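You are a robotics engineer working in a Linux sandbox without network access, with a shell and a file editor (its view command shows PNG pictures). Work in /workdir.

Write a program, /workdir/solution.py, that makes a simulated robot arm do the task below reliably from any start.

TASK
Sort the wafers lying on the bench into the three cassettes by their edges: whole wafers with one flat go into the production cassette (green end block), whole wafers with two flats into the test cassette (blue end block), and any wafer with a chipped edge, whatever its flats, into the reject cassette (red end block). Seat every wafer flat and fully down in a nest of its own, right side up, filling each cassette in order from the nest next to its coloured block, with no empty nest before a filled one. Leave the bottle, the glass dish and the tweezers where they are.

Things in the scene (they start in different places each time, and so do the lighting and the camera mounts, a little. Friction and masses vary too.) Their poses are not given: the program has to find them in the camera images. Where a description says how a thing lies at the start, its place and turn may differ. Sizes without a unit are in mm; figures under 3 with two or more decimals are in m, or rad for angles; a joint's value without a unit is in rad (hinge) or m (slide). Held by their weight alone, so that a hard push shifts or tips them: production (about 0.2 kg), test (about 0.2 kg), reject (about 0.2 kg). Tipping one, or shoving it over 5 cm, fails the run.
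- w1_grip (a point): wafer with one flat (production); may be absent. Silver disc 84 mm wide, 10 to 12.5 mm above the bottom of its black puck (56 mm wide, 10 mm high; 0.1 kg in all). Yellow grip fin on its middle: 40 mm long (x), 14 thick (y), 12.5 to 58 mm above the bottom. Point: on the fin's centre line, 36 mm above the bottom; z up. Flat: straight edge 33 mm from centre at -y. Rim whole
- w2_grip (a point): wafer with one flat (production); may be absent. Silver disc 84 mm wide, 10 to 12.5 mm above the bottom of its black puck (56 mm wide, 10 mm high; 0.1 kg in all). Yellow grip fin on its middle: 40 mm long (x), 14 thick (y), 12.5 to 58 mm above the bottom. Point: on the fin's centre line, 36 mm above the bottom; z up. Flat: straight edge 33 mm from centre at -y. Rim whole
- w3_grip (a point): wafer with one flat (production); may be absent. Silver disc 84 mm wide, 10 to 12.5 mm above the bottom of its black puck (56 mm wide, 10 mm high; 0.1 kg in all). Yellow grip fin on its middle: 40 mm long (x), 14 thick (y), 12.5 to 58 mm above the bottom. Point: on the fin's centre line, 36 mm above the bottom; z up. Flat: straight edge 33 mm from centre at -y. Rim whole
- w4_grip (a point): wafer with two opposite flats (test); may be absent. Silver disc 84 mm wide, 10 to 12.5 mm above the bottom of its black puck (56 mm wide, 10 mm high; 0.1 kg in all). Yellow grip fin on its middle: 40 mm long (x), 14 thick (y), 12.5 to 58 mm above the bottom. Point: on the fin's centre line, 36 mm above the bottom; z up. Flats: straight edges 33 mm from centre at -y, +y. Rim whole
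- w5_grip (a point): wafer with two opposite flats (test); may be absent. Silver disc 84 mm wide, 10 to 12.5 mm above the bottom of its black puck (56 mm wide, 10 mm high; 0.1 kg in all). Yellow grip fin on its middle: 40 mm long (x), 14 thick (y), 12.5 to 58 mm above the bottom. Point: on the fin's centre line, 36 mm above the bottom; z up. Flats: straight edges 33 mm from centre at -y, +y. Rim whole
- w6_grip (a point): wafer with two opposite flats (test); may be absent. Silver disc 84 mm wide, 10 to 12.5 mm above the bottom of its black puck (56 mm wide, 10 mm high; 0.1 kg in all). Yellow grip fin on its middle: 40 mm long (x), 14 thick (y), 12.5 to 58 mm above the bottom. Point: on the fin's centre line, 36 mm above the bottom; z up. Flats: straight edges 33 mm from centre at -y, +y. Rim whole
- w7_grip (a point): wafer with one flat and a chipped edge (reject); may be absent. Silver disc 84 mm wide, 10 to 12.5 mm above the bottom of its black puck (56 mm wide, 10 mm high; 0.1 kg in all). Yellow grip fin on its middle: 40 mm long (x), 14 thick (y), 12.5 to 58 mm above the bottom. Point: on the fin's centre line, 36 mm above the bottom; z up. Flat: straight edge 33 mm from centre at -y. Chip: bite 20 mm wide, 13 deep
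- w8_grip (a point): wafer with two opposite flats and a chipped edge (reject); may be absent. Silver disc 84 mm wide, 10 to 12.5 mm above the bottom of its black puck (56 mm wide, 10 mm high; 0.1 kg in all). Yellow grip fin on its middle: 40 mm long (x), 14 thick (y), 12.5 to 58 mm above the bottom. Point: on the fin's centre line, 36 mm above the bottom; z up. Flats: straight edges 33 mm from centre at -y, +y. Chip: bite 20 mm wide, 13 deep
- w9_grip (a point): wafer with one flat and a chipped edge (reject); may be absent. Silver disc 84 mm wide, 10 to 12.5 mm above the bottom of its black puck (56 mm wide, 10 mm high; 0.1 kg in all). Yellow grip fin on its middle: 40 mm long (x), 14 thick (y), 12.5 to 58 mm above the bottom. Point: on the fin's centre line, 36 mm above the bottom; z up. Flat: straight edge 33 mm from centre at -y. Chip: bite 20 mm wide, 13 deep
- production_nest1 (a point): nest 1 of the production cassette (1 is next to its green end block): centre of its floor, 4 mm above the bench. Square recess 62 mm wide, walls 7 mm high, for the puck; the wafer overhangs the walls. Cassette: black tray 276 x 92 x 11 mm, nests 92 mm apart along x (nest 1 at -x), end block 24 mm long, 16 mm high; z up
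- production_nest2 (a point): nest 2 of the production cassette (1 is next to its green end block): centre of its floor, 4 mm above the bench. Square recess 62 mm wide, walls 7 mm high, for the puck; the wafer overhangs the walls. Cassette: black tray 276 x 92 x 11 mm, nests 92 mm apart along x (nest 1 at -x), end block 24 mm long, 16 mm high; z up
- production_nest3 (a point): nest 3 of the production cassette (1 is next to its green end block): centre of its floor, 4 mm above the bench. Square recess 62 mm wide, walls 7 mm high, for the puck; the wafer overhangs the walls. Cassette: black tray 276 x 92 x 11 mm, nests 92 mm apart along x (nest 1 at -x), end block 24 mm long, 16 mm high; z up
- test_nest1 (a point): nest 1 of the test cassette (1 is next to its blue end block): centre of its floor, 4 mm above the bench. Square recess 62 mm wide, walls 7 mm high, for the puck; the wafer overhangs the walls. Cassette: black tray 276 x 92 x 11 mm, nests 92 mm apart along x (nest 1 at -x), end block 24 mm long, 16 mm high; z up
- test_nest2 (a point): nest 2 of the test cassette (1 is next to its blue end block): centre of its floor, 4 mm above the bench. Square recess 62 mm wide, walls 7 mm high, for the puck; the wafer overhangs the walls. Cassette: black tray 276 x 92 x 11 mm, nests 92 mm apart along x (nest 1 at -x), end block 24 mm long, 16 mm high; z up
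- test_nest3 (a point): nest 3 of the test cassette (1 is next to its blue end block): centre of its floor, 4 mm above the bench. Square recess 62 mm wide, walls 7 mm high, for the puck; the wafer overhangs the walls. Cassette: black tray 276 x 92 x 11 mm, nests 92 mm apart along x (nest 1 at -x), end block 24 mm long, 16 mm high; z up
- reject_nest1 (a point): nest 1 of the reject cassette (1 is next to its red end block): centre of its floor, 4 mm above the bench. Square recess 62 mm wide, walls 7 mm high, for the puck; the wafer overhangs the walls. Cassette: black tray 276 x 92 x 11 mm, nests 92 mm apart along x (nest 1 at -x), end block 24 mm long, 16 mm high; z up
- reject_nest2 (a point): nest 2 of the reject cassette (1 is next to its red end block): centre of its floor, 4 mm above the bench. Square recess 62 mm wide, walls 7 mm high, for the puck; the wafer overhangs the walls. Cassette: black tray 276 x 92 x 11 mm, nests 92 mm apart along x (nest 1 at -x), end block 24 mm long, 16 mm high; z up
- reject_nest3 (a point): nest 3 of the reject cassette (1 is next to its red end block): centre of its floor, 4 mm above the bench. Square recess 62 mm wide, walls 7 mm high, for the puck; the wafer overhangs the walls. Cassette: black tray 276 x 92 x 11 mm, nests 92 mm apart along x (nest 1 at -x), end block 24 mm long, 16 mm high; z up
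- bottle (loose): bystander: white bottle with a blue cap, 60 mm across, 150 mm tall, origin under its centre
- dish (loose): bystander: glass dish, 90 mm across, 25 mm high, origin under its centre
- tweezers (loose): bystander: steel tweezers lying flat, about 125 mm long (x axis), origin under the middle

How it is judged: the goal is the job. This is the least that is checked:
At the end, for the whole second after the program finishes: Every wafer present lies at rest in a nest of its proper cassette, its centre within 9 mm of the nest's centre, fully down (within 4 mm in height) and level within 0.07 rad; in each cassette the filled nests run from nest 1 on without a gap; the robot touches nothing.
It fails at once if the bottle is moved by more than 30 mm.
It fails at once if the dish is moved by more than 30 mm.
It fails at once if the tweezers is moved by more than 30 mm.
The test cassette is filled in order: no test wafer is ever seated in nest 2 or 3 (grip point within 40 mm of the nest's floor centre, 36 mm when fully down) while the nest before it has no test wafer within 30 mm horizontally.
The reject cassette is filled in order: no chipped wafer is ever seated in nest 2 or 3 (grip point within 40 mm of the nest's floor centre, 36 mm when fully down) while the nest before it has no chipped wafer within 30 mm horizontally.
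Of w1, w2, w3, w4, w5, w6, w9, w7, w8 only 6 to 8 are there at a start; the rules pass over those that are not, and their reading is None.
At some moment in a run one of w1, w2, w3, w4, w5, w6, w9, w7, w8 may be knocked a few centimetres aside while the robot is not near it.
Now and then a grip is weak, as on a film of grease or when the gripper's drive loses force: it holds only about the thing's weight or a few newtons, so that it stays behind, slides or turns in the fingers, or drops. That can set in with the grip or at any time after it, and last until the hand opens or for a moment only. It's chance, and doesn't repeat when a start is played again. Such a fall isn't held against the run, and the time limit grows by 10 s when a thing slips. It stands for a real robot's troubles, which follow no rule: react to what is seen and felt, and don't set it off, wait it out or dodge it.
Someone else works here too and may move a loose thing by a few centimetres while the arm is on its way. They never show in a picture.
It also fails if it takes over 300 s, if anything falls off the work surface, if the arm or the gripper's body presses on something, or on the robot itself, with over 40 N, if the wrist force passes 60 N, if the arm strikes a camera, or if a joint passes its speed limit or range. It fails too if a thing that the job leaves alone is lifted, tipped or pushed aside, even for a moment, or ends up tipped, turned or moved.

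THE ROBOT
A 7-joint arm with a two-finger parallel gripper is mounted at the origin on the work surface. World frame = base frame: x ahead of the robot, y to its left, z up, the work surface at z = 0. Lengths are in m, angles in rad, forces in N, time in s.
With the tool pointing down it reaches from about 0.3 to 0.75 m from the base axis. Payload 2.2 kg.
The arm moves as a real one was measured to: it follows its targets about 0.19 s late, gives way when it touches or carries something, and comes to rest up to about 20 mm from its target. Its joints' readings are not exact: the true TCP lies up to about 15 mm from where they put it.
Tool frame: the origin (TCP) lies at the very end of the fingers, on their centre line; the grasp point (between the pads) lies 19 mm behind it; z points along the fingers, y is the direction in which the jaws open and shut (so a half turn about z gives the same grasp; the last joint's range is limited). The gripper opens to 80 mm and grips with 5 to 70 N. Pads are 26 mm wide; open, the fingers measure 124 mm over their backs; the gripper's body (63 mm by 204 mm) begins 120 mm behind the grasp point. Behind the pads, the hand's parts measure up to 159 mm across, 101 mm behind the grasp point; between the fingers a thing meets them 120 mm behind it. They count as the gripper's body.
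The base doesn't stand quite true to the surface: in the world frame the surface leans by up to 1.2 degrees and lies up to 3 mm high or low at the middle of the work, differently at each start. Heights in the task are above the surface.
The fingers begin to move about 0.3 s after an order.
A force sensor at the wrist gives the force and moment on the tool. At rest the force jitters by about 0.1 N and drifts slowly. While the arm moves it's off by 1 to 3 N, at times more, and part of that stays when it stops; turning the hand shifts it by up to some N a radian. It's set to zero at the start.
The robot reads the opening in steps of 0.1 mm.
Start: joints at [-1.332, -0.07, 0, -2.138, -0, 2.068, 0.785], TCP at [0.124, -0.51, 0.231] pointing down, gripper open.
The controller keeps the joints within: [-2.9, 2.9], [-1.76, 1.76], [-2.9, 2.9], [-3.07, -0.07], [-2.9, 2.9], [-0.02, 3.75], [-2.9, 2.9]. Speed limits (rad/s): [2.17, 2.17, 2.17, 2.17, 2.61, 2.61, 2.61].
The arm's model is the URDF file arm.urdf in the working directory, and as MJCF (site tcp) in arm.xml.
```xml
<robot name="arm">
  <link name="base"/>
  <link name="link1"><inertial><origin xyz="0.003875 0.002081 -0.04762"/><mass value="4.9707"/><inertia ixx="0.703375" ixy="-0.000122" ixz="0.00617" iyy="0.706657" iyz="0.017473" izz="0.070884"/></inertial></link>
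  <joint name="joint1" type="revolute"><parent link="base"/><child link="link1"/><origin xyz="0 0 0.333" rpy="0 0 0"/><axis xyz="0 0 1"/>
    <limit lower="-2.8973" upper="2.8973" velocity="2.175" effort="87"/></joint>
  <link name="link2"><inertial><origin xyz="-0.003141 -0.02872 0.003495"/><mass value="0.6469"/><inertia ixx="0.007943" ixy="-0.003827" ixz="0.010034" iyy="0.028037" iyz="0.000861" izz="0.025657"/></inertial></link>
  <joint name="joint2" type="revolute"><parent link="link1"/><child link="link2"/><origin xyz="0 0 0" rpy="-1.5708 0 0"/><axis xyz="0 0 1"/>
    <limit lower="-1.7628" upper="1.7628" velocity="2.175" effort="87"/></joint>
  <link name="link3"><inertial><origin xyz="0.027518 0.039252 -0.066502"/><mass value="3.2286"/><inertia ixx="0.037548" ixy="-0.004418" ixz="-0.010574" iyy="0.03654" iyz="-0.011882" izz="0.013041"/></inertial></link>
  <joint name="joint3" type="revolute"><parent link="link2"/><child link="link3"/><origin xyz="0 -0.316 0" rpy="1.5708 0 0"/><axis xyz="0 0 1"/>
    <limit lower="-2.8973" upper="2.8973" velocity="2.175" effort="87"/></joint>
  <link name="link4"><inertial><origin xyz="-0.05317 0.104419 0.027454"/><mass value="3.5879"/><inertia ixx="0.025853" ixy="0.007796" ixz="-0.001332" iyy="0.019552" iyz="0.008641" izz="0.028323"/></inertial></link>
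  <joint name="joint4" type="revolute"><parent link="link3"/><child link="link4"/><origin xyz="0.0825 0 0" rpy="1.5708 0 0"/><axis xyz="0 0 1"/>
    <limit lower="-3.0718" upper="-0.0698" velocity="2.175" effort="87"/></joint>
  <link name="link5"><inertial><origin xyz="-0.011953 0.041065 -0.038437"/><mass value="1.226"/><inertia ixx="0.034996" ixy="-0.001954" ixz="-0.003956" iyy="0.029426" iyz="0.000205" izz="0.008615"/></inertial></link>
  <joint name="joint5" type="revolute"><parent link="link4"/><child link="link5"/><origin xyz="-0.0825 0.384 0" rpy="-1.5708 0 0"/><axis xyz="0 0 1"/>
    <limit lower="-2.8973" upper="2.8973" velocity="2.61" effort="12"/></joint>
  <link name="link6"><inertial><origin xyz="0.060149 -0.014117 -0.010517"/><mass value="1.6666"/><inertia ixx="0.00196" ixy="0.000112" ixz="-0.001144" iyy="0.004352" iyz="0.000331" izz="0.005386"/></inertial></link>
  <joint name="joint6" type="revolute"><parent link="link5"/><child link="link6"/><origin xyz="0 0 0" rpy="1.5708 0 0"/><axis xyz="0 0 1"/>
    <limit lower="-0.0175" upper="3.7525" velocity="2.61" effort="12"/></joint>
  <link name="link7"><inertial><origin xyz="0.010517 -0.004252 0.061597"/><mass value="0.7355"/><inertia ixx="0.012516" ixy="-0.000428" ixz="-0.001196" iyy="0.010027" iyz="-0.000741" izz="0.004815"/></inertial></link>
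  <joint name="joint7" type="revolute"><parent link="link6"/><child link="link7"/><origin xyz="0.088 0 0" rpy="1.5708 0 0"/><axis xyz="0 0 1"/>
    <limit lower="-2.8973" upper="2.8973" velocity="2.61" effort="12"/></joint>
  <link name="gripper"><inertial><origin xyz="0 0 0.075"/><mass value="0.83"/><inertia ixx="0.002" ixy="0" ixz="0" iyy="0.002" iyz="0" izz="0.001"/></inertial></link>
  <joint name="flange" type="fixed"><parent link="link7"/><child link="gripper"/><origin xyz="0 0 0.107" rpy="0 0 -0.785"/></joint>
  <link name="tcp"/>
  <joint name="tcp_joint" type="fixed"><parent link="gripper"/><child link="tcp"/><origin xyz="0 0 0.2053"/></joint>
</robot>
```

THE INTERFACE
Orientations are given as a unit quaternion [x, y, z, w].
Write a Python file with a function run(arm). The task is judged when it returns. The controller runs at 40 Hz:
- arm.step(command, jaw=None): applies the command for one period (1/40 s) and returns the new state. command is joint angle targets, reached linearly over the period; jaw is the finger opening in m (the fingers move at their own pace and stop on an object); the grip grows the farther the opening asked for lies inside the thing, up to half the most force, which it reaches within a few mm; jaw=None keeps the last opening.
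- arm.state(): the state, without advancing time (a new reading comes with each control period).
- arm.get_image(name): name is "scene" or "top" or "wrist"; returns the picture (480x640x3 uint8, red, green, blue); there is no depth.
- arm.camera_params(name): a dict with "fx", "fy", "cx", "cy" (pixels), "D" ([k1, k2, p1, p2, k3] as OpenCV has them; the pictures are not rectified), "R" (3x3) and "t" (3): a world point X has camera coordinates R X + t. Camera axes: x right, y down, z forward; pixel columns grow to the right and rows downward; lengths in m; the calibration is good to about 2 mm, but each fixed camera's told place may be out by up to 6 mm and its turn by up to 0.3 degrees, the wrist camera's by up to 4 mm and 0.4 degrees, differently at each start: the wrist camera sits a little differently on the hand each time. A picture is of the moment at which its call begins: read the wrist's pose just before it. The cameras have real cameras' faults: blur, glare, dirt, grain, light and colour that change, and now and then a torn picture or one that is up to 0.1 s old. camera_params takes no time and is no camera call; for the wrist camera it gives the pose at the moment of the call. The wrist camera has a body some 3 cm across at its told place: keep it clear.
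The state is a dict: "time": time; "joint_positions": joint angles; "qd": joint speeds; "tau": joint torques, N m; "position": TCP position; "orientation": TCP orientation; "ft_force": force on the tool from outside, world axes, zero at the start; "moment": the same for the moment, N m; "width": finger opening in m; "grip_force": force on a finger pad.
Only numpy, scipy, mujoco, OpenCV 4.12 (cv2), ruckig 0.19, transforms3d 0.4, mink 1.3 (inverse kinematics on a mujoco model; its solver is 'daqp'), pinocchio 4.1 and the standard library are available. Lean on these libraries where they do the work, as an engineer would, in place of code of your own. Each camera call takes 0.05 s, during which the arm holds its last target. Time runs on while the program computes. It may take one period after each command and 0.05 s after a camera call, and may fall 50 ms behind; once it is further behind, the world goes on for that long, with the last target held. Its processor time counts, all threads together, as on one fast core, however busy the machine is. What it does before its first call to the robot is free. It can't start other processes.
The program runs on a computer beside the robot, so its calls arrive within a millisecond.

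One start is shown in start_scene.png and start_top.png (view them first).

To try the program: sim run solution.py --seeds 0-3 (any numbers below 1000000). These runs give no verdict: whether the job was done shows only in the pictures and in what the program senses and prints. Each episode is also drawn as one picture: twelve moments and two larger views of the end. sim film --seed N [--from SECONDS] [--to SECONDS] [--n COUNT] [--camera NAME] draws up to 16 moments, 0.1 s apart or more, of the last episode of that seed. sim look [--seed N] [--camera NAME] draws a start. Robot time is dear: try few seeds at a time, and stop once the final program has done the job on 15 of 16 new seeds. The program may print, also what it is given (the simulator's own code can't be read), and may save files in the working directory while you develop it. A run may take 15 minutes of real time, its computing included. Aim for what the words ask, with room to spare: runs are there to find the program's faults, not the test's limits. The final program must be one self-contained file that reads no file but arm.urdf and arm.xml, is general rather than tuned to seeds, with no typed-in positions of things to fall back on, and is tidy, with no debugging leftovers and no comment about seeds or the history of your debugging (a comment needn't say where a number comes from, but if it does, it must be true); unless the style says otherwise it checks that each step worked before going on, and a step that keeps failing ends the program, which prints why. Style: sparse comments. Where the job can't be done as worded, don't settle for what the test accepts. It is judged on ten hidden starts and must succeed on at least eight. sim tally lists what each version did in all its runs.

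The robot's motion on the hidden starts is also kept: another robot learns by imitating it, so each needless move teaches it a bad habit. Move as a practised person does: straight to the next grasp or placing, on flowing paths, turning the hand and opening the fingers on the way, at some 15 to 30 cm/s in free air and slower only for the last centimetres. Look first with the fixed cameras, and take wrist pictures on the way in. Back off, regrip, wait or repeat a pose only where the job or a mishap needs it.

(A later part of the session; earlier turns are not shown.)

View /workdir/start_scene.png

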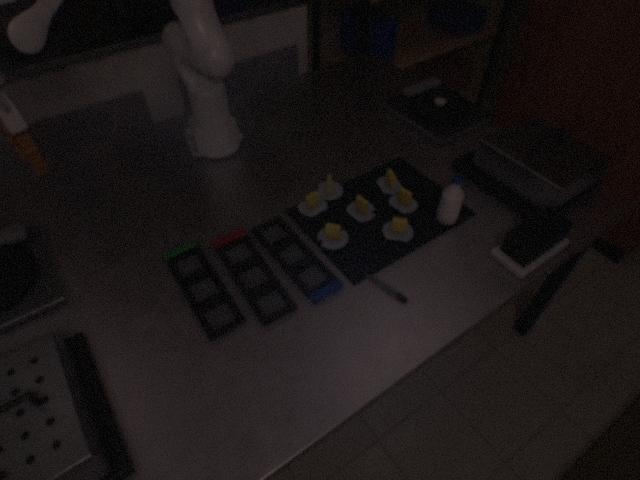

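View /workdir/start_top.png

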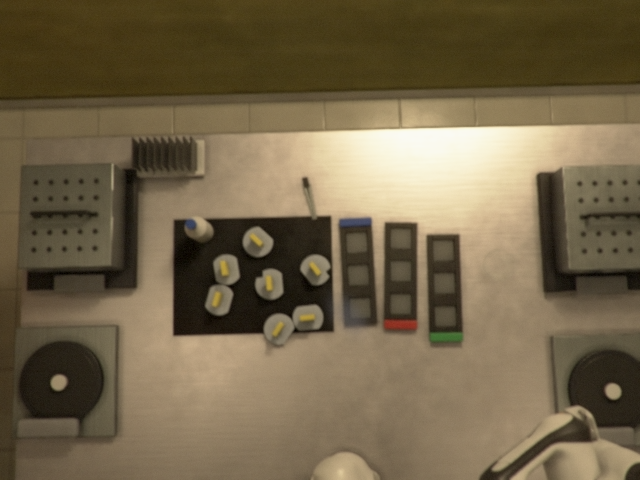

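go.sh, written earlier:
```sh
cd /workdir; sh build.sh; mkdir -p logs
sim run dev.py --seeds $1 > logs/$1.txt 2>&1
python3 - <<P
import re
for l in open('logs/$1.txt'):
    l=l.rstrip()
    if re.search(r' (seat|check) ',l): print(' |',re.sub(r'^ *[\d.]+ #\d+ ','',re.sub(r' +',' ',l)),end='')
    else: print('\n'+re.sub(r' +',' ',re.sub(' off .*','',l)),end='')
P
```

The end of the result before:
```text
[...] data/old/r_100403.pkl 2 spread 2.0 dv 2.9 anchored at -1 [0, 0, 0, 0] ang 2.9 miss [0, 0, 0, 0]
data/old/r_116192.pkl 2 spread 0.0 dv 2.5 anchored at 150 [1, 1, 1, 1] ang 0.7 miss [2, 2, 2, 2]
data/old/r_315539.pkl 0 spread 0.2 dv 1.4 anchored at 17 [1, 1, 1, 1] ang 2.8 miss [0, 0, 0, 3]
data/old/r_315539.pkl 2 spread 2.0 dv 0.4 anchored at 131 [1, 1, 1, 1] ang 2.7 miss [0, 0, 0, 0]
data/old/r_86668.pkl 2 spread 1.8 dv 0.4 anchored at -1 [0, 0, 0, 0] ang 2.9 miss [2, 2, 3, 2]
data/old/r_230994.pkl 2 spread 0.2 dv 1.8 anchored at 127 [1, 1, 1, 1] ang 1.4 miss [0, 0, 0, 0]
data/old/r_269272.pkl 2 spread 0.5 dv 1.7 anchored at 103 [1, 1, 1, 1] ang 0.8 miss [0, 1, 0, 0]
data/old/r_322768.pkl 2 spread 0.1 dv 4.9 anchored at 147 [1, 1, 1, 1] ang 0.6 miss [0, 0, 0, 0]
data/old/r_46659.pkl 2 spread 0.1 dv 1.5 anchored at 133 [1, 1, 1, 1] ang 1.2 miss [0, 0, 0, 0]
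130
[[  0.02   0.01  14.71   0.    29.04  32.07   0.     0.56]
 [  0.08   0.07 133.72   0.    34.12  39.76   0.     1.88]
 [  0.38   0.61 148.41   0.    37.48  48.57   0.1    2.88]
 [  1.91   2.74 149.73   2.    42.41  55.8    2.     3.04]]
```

```bash
cd /workdir && cat > e9.py <<'E'
from ed import *
edit('e_vision.py',
('''        self.misses = self.misses + 1 if max(met, kept) < 0.6 or kept < 0.45 and (jump or not self.anchored) else 0
        if self.misses:
            if self.misses >= 4:
''','''        enough = any if self.anchored and not jump else all
        self.misses = 0 if enough((max(met, kept) > 0.6, kept > 0.45)) else self.misses + 1
        if self.misses:
            if self.misses >= (7 if self.anchored else 4):
'''))
edit('f_job.py',('apart(cassette.last_view.tcp, seat) < 0.02','apart(cassette.last_view.tcp, seat) < (0.05 if cassette.anchored else 0.02)'))
E
python3 e9.py; ls data/r_* | sed 's/.*r_//;s/.pkl//' | grep -v 322768 >> good.txt; rm data/r_322768.pkl; mv data/r_*.pkl data/old/; sh go.sh 200-203; python3 chipset.py && cp m2.png m3.png && python3 ends.py $(ls -t pics/film_*.png | head -4)
```

View /workdir/m2.png

View /workdir/m3.png

```text

seed 200: ran (63.24 s, 0.52 s of it while the program computed)
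 peaks (forces smoothed over 0.04 s; joint_speed as a share of its limit): {'wrist_N': 9.11, 'joint_speed': 0.46}
 printed:
 0.3 #2 survey 7 new 7 unmatched 0 vacated 0
 4.0 #9 close reject True [-3.3 3.7] 0.77 [481. 79. 3.] | seat 0 far 0.8 above -0.4 push 5.5 waited 1.40 hold [ 1. -1. 26.] -0.02 | check [ 0.6 -0.7 -0.4] 0.009
 11.3 #36 close test True [5.2 4.7] -0.75 [673. 61. 7.] | seat 0 far 0.6 above -3.0 push 1.6 waited 1.47 hold [-0. -1. 26.] -0.0 | check [-0.9 0.7 -1.6] 0.013
 19.6 #62 close test True [3.3 4.4] -0.78 [635. 175. 7.] | seat 1 far 0.6 above -1.6 push 4.4 waited 1.75 hold [ 0. -1. 27.] -0.02 | check [-0.6 1.5 -2.2] 0.01
 29.1 #92 close test True [4.1 3.6] -0.76 [449. 207. 1.] | seat 2 far 0.7 above -2.7 push -0.5 waited 1.40 hold [-0. -1. 25.] -0.01 | check [-0.7 0.8 -1.2] 0.017
 38.1 #118 close reject True [1.6 2.3] 0.39 [352. 253. -2.] | seat 1 far 0.8 above -0.1 push 5.5 waited 1.22 hold [ 1. -0. 25.] -0.04 | check [ 1. -1.9 0.3] 0.022
 46.2 #143 close reject True [ 2.9 -2.9] 0.78 [493. 314. 2.] | seat 2 far 0.6 above -2.3 push 0.1 waited 1.35 hold [ 0. -1. 27.] -0.02 | check [ 0.8 -1.7 -2.2] 0.019
 55.2 #169 close production True [-3.7 2.2] -0.51 [393. 417. 1.] | seat 0 far 0.9 above -1.1 push 6.3 waited 1.35 hold [ 0. -0. 25.] -0.01 | check [ 1.2 -1.4 -1.7] 0.016
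 Seated: 3 reject, 1 production, 3 test
 saved data/r_135890.pkl
seed 201: ran (67.2 s, 0.57 s of it while the program computed)
 peaks (forces smoothed over 0.04 s; joint_speed as a share of its limit): {'wrist_N': 8.26, 'joint_speed': 0.66}; upsets: ['w6 knocked at 11.5 s']
 printed:
 0.3 #2 survey 8 new 8 unmatched 0 vacated 0
 4.0 #9 close reject True [2.9 3. ] 0.73 [599. 52. 1.] | seat 0 far 0.6 above -3.2 push 0.4 waited 1.45 hold [ 0. -0. 26.] -0.03 | check [ 0.4 -0.5 -1.3] 0.02
 10.4 #34 close test True [3.3 3.8] -0.79 [478. 142. 2.] | seat 0 far 0.6 above -0.7 push 4.3 waited 1.45 hold [-1. -0. 26.] 0.01 | check [-1. 1.2 -0.2] 0.009
 18.4 #61 close test True [3.3 3.9] -0.64 [710. 51. 4.] | seat 1 far 0.6 above -0.9 push 2.7 waited 1.38 hold [-0. -0. 26.] 0.01 | check [-0.9 1.2 -0.2] 0.016
 26.3 #85 close reject True [-2.5 2.4] 0.69 [570. 186. 3.] | seat 1 far 1.0 above -1.3 push 4.6 waited 1.40 hold [-1. -0. 25.] 0.0 | check [ 1.3 -0.6 -2. ] 0.021
 33.1 #109 close test True [2.8 3.2] -0.77 [692. 196. 7.] | seat 2 far 0.9 above -1.4 push 4.7 waited 1.40 hold [-1. -0. 26.] 0.01 | check [-0.9 1.7 -1.4] 0.016
 42.0 #135 close reject True [-2.5 2.4] 0.67 [593. 271. 6.] | seat 2 far 0.8 above -1.0 push 4.3 waited 1.38 hold [-1. -0. 26.] 0.0 | check [ 1. -0.7 -1.1] 0.021
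 49.6 #160 close production True [ 3.8 -4.4] -0.75 [477. 295. 4.] | seat 0 far 0.8 above -1.3 push 5.9 waited 1.38 hold [-1. -0. 25.] 0.01 | check [ 1.4 -1.3 -1.3] 0.007
 58.2 #185 close production True [ 2.6 -3.5] -0.78 [566. 395. 9.] | seat 1 far 0.7 above -2.5 push 2.8 waited 1.83 hold [ 1. 0. 39.] -0.02 | check [ 0.3 -1.4 -2.5] 0.021
 Seated: 3 reject, 2 production, 3 test
 saved data/r_87507.pkl
seed 202: ran (60.8 s, 0.57 s of it while the program computed)
 peaks (forces smoothed over 0.04 s; joint_speed as a share of its limit): {'wrist_N': 9.0, 'joint_speed': 0.42}; upsets: ['w3 knocked at 36.0 s']
 printed:
 0.3 #2 survey 7 new 7 unmatched 0 vacated 0
 4.7 #10 close test True [3.1 3.8] -0.79 [459. 207. 3.] | seat 0 far 0.6 above -1.7 push 2.4 waited 1.40 hold [-1. -1. 26.] 0.01 | check [-0.3 1.1 -0.6] 0.01
 13.0 #37 close production True [-3.5 3.2] -0.78 [667. 80. 3.] | seat 0 far 0.8 above -3.2 push 2.5 waited 1.43 hold [-1. -1. 26.] -0.0 | check [ 0.1 -1. -0.5] 0.013
 20.6 #61 close reject True [2.7 2.6] 0.6 [566. 206. 5.] | seat 0 far 1.1 above 0.4 push 6.1 waited 1.38 hold [-1. -1. 26.] 0.01 | check [ 1. -1. 0.1] 0.021
 27.2 #85 close reject True [-3.6 4. ] 0.78 [654. 185. 4.] | seat 1 far 0.6 above -1.9 push 2.2 waited 1.38 hold [-0. -1. 26.] -0.01 | check [ 0.6 -0.7 -1.4] 0.017
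 34.7 #110 close production True [-4.9 4. ] -0.78 [566. 317. 6.] | seat 1 far 0.7 above 0.0 push 4.6 waited 1.40 hold [-1. -1. 26.] 0.01 | check [ 0.9 -1.1 0. ] 0.02
 43.2 #136 close reject True [-2.1 2.8] 0.52 [464. 314. 4.] | seat 2 far 0.7 above -1.6 push 3.3 waited 1.62 hold [-0. -1. 26.] 0.0 | check [ 0.8 -0.4 -1.1] 0.018
 51.6 #164 close test True [2.7 2.7] -0.75 [460. 402. 5.] | seat 1 far 0.8 above -1.0 push 2.2 waited 1.60 hold [-1. -1. 26.] 0.01 | check [-0.3 1.8 1. ] 0.023
 Seated: 3 reject, 2 production, 2 test
 saved data/r_1006.pkl
seed 203: ran (54.02 s, 0.44 s of it while the program computed)
 peaks (forces smoothed over 0.04 s; joint_speed as a share of its limit): {'wrist_N': 9.27, 'joint_speed': 0.69}; upsets: ['w1 was moved 23 mm at 3.3 s', 'w8 knocked at 16.6 s']
 printed:
 0.3 #2 survey 6 new 6 unmatched 0 vacated 0
 4.2 #9 close reject True [3. 4.2] 0.7 [478. 166. 3.] | seat 0 far 0.8 above -1.1 push 7.1 waited 1.45 hold [-0. 1. 27.] 0.01 | check [ 2.3 -1.4 2.1] 0.013
 10.7 #33 close production True [ 3.9 -5. ] -0.79 [575. 195. 3.] | seat 0 far 0.8 above -1.4 push 3.9 waited 1.30 hold [-0. 1. 26.] -0.01 | check [ 1.2 -0.5 -0.8] 0.016
 18.1 #57 close production True [-3.3 3.9] -0.78 [670. 216. 3.] | seat 1 far 0.7 above -1.6 push 2.9 waited 1.38 hold [-1. 1. 26.] -0.01 | check [ 1. -0.8 -1.7] 0.02
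 26.1 #83 close test True [5.2 1.2] -0.61 [433. 296. -0.] | seat 0 far 0.7 above 0.2 push 5.5 waited 1.60 hold [-0. 1. 26.] 0.0 | check [-1.1 1.4 -0.5] 0.019
 36.4 #112 close reject True [-3.4 2.2] 0.74 [598. 332. 2.] | seat 1 far 0.4 above 0.0 push 3.0 waited 1.32 hold [-1. 1. 38.] -0.01 | check [ 1.5 -0.3 -0.4] 0.011
 44.4 #138 close test True [3. 5.] -0.7 [501. 496. -1.] | seat 1 far 0.5 above -3.3 push 0.3 waited 1.45 hold [-1. 1. 25.] -0.02 | check [-0.2 1.5 -1.5] 0.02
 Seated: 2 reject, 2 production, 2 test
 saved data/r_342106.pkl
seed 200 drawn, picture: /workdir/pics/film_49_200.png
seed 201 drawn, picture: /workdir/pics/film_49_201.png
seed 202 drawn, picture: /workdir/pics/film_49_202.png
seed 203 drawn, picture: /workdir/pics/film_49_203.png
4 run
```

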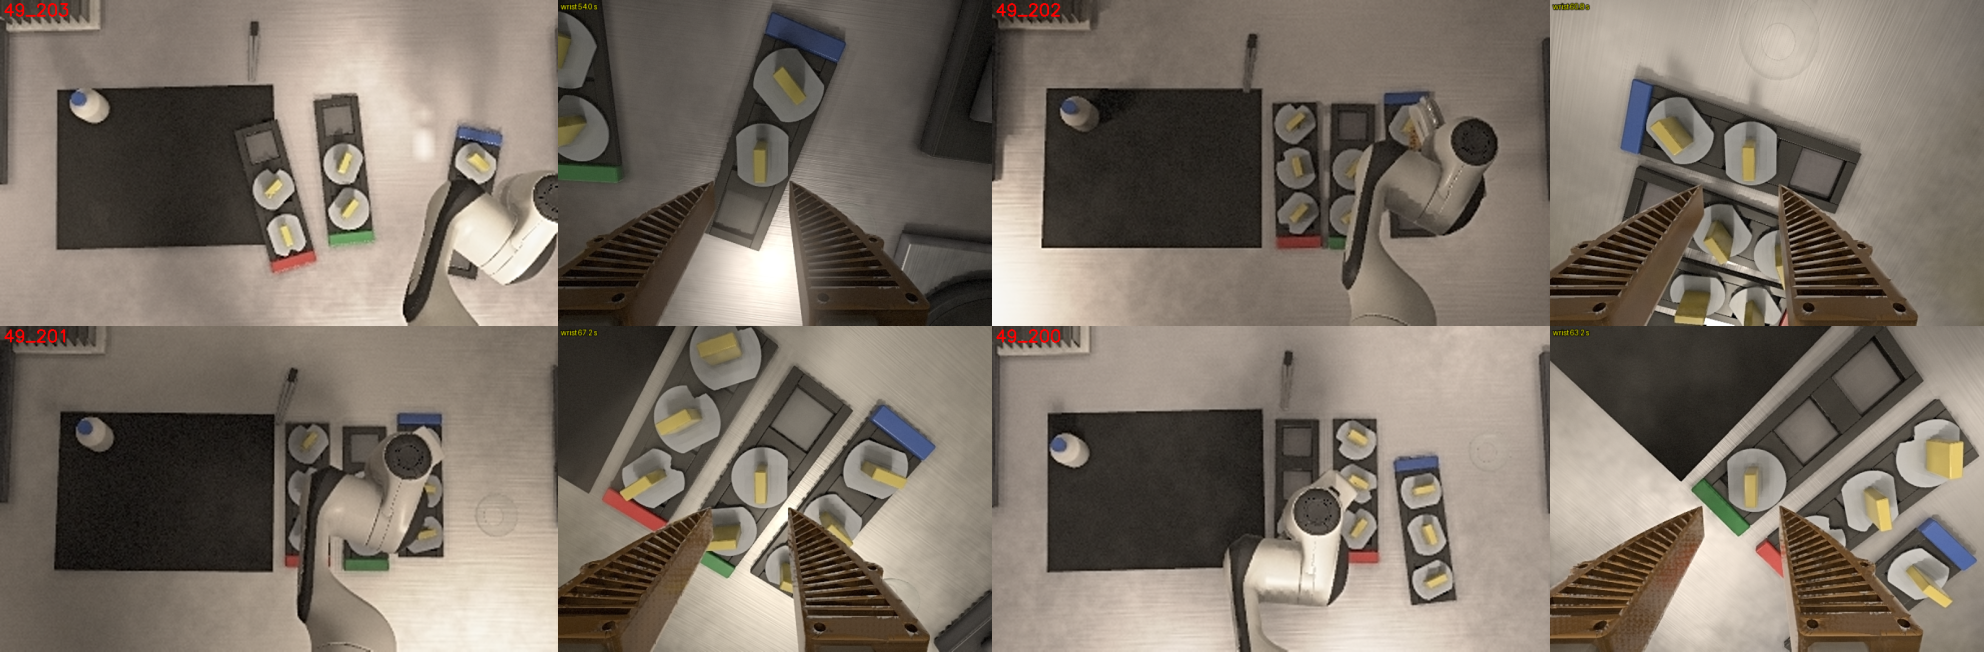

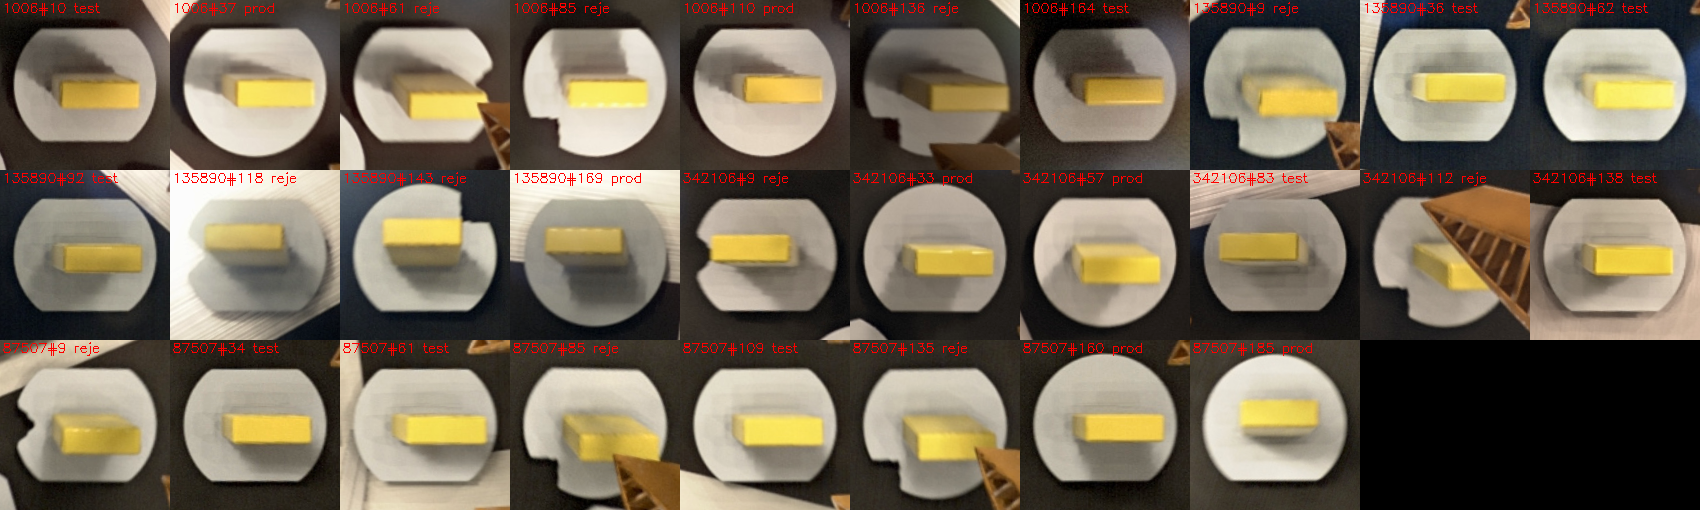

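```bash
cd /workdir && md5sum solution.py; ls data/r_* | sed 's/.*r_//;s/.pkl//' >> good.txt; mv data/r_*.pkl data/old/; sh go.sh 204-207; python3 chipset.py && cp m2.png m3.png && python3 ends.py $(ls -t pics/film_*.png | head -4)
```

View /workdir/m2.png

View /workdir/m3.png

```text
b02e77a40c6cba82526500619cf2f558  solution.py

seed 204: ran (52.08 s, 0.43 s of it while the program computed)
 peaks (forces smoothed over 0.04 s; joint_speed as a share of its limit): {'wrist_N': 8.6, 'joint_speed': 0.37}; upsets: ['w1 knocked at 25.5 s']
 printed:
 0.3 #2 survey 6 new 6 unmatched 0 vacated 0
 4.2 #10 close production True [ 3.8 -4.9] -0.76 [479. 68. 5.] | seat 0 far 1.3 above -0.1 push 4.3 waited 1.38 hold [-1. -1. 24.] 0.0 | check [ 1.1 -0.8 -1. ] 0.017
 10.7 #33 close reject True [3.2 3.8] 0.82 [568. 63. 7.] | seat 0 far 1.1 above -1.6 push 4.8 waited 1.62 hold [-0. -1. 26.] 0.01 | check [ 0.8 -1.2 0.3] 0.022
 18.7 #59 close reject True [ 3.3 -4.5] 0.72 [560. 177. 8.] | seat 1 far 0.5 above 0.2 push 5.2 waited 1.55 hold [-0. -1. 27.] -0.0 | check [ 0.2 -0.9 -0. ] 0.019
 27.1 #86 close production True [-4.5 4.1] -0.74 [660. 123. 9.] | seat 1 far 0.6 above -1.8 push 3.9 waited 1.62 hold [ 0. -1. 27.] -0.01 | check [-0. -0.9 -0.9] 0.027
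 34.8 #112 close reject True [ 3.7 -4.3] 0.72 [490. 263. 9.] | seat 2 far 0.7 above -0.4 push 3.3 waited 1.57 hold [ 1. -0. 27.] -0.0 | check [ 0.2 -1.7 -1.3] 0.032
 44.1 #141 close production True [ 3.6 -3.5] -0.77 [631. 264. 10.] | seat 2 far 0.5 above -1.7 push 1.6 waited 1.52 hold [ 1. -0. 27.] -0.01 | check [ 0.3 -1.2 -1. ] 0.031
 Seated: 3 reject, 3 production, 0 test
 saved data/r_13152.pkl
seed 205: ran (66.51 s, 0.56 s of it while the program computed)
 peaks (forces smoothed over 0.04 s; joint_speed as a share of its limit): {'wrist_N': 8.28, 'joint_speed': 0.6}; upsets: ['w1 was moved 21 mm at 2.5 s', 'w1 knocked at 16.1 s']
 printed:
 0.3 #2 survey 8 new 8 unmatched 0 vacated 0
 4.0 #9 close production True [-4.2 3.3] -0.77 [453. 58. 7.] | seat 0 far 1.1 above -0.6 push 5.4 waited 1.47 hold [ 0. -1. 26.] -0.01 | check [ 0.5 -1.3 -0. ] 0.035
 10.9 #34 close production True [-4.3 3.3] -0.77 [568. 79. 7.] | seat 1 far 0.7 above -1.7 push 5.2 waited 1.43 hold [-1. -2. 26.] -0.01 | check [ 0.6 -0.8 -1.1] 0.023
 17.6 #58 close test True [3.3 3.4] -0.74 [671. 76. 9.] | seat 0 far 0.3 above -2.5 push -0.6 waited 1.40 hold [ 1. -1. 26.] -0.01 | check [-0.5 1.7 -0.2] 0.008
 25.8 #84 close test True [4.1 3.9] -0.71 [570. 191. 9.] | seat 1 far 1.0 above 2.7 push 5.6 waited 1.32 hold [-1. -2. 25.] -0.01 | check [-0.9 1.1 0.6] 0.012
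 34.6 #112 close production True [-3.7 4.1] -0.73 [459. 198. 6.] | seat 2 far 0.5 above -2.2 push -0.3 waited 1.62 hold [-1. -2. 26.] -0.0 | check [ 0.8 -0.8 0.1] 0.02
 42.9 #139 close reject True [-2.7 3.7] 0.81 [578. 300. 9.] | seat 0 far 0.3 above -0.6 push 2.9 waited 1.57 hold [ 1. -1. 37.] -0.06 | check [-1. -1.1 0.1] 0.03
 50.5 #166 close reject True [-3.6 4.2] 0.82 [457. 313. 7.] | seat 1 far 0.7 above -1.8 push 4.0 waited 1.40 hold [-0. -2. 26.] -0.0 | check [ 0.8 -1. -1. ] 0.027
 58.5 #191 close reject True [2.3 3.4] 0.64 [469. 402. 7.] | seat 2 far 0.5 above -3.4 push 0.1 waited 1.38 hold [-0. -1. 26.] -0.02 | check [ 0.7 -1.4 -2.4] 0.029
 Seated: 3 reject, 3 production, 2 test
 saved data/r_412084.pkl
seed 206: ran (73.67 s, 0.57 s of it while the program computed)
 peaks (forces smoothed over 0.04 s; joint_speed as a share of its limit): {'wrist_N': 8.14, 'joint_speed': 0.49}; upsets: ['w1 was moved 22 mm at 2.7 s', 'w6 knocked at 64.0 s']
 printed:
 0.3 #2 survey 8 new 8 unmatched 0 vacated 0
 4.1 #9 close production True [-4. 3.] -0.58 [448. 111. 0.] | seat 0 far 0.8 above -2.6 push -0.7 waited 1.38 hold [ 1. 0. 32.] -0.04 | check [ 0.3 -1.4 0.1] 0.023
 11.4 #35 close test True [3.2 3.3] -0.78 [574. 90. 2.] | seat 0 far 0.4 above -2.3 push -0.1 waited 1.40 hold [-0. 0. 26.] -0.02 | check [-0.3 0.4 -1. ] 0.009
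 A wafer is not as expected; looking again from above.
 23.3 #72 close production True [-4.3 3.2] -0.76 [671. 89. 4.] | seat 1 far 0.5 above -2.9 push 0.8 waited 1.45 hold [ 0. 0. 30.] -0.03 | check [-0.1 -1.2 -1.2] 0.023
 30.5 #96 close reject True [-4.3 3.1] 0.64 [570. 197. 2.] | seat 0 far 0.5 above -0.3 push 3.3 waited 1.62 hold [-0. 0. 26.] -0.02 | check [-0.3 -0.8 -0.1] 0.018
 39.5 #125 close production True [-4.1 3.3] -0.8 [464. 194. -1.] | seat 2 far 0.9 above -3.0 push -0.6 waited 1.33 hold [-0. 0. 26.] -0.03 | check [ 0. -1.1 -2.2] 0.022
 47.4 #151 close test True [3.5 3.5] -0.75 [672. 193. 4.] | seat 1 far 0.6 above 0.7 push 6.3 waited 1.38 hold [-0. 0. 25.] -0.01 | check [-0.8 0.1 0.4] 0.009
 54.6 #175 close reject True [2.4 3.2] 0.62 [465. 302. -2.] | seat 1 far 0.4 above -2.4 push 0.7 waited 1.70 hold [ 0. 0. 26.] -0.04 | check [ 0.1 -1.5 -1.4] 0.016
 64.6 #203 close reject True [-2.6 2.8] 0.55 [473. 412. -1.] | seat 2 far 0.3 above -1.9 push 3.5 waited 1.38 hold [ 0. 0. 26.] -0.02 | check [ 0. -1.5 -1.5] 0.023
 Seated: 3 reject, 3 production, 2 test
 saved data/r_386852.pkl
seed 207: ran (67.32 s, 0.57 s of it while the program computed)
 peaks (forces smoothed over 0.04 s; joint_speed as a share of its limit): {'wrist_N': 8.58, 'joint_speed': 0.66}; upsets: ['w1 was moved 16 mm at 2.9 s', 'w5 knocked at 49.1 s']
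 printed:
 0.3 #2 survey 8 new 8 unmatched 0 vacated 0
 3.9 #9 close reject True [2.6 3.5] 0.62 [466. 77. 10.] | seat 0 far 1.0 above -0.5 push 5.6 waited 1.45 hold [-1. -2. 26.] 0.02 | check [ 1.2 -0.7 -0.2] 0.029
 9.8 #33 close test True [3.2 4.1] -0.75 [571. 94. 11.] | seat 0 far 0.5 above -1.1 push 4.0 waited 1.43 hold [-0. -2. 27.] 0.01 | check [-0.1 1.1 -0.8] 0.022
 16.9 #59 close production True [-4.9 3.5] -0.79 [684. 82. 10.] | seat 0 far 1.0 above 0.6 push 6.2 waited 1.38 hold [-1. -2. 26.] 0.0 | check [ 0.2 -1.2 0.9] 0.04
 25.1 #85 close reject True [-3. 2.7] 0.62 [470. 189. 10.] | seat 1 far 0.7 above -0.6 push 5.2 waited 1.60 hold [-1. -2. 25.] -0.01 | check [ 0.6 -0.3 -1.3] 0.019
 32.2 #111 close test True [2.8 3.8] -0.8 [563. 200. 10.] | seat 1 far 0.7 above -1.3 push 4.5 waited 1.48 hold [-1. -2. 26.] 0.01 | check [-0.1 1.3 -0.3] 0.013
 39.9 #137 close production True [-3.3 3.7] -0.78 [666. 191. 9.] | seat 1 far 1.0 above -2.1 push 3.8 waited 1.45 hold [ 1. -2. 30.] -0.06 | check [-0.7 -1.4 -0.8] 0.022
 49.0 #164 close test True [3. 3.] -0.73 [458. 306. 11.] | seat 2 far 0.9 above -1.1 push 5.9 waited 1.40 hold [-1. -2. 26.] 0.01 | check [-1.4 1.3 -1.2] 0.014
 58.1 #191 close production True [-4. 3.5] -0.74 [472. 417. 11.] | seat 2 far 0.7 above -3.3 push 0.1 waited 1.45 hold [-1. -2. 26.] 0.01 | check [ 0.2 -1.2 -2.7] 0.03
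 Seated: 2 reject, 3 production, 3 test
 saved data/r_9756.pkl
seed 204 drawn, picture: /workdir/pics/film_53_204.png
seed 205 drawn, picture: /workdir/pics/film_53_205.png
seed 206 drawn, picture: /workdir/pics/film_53_206.png
seed 207 drawn, picture: /workdir/pics/film_53_207.png
4 run
```

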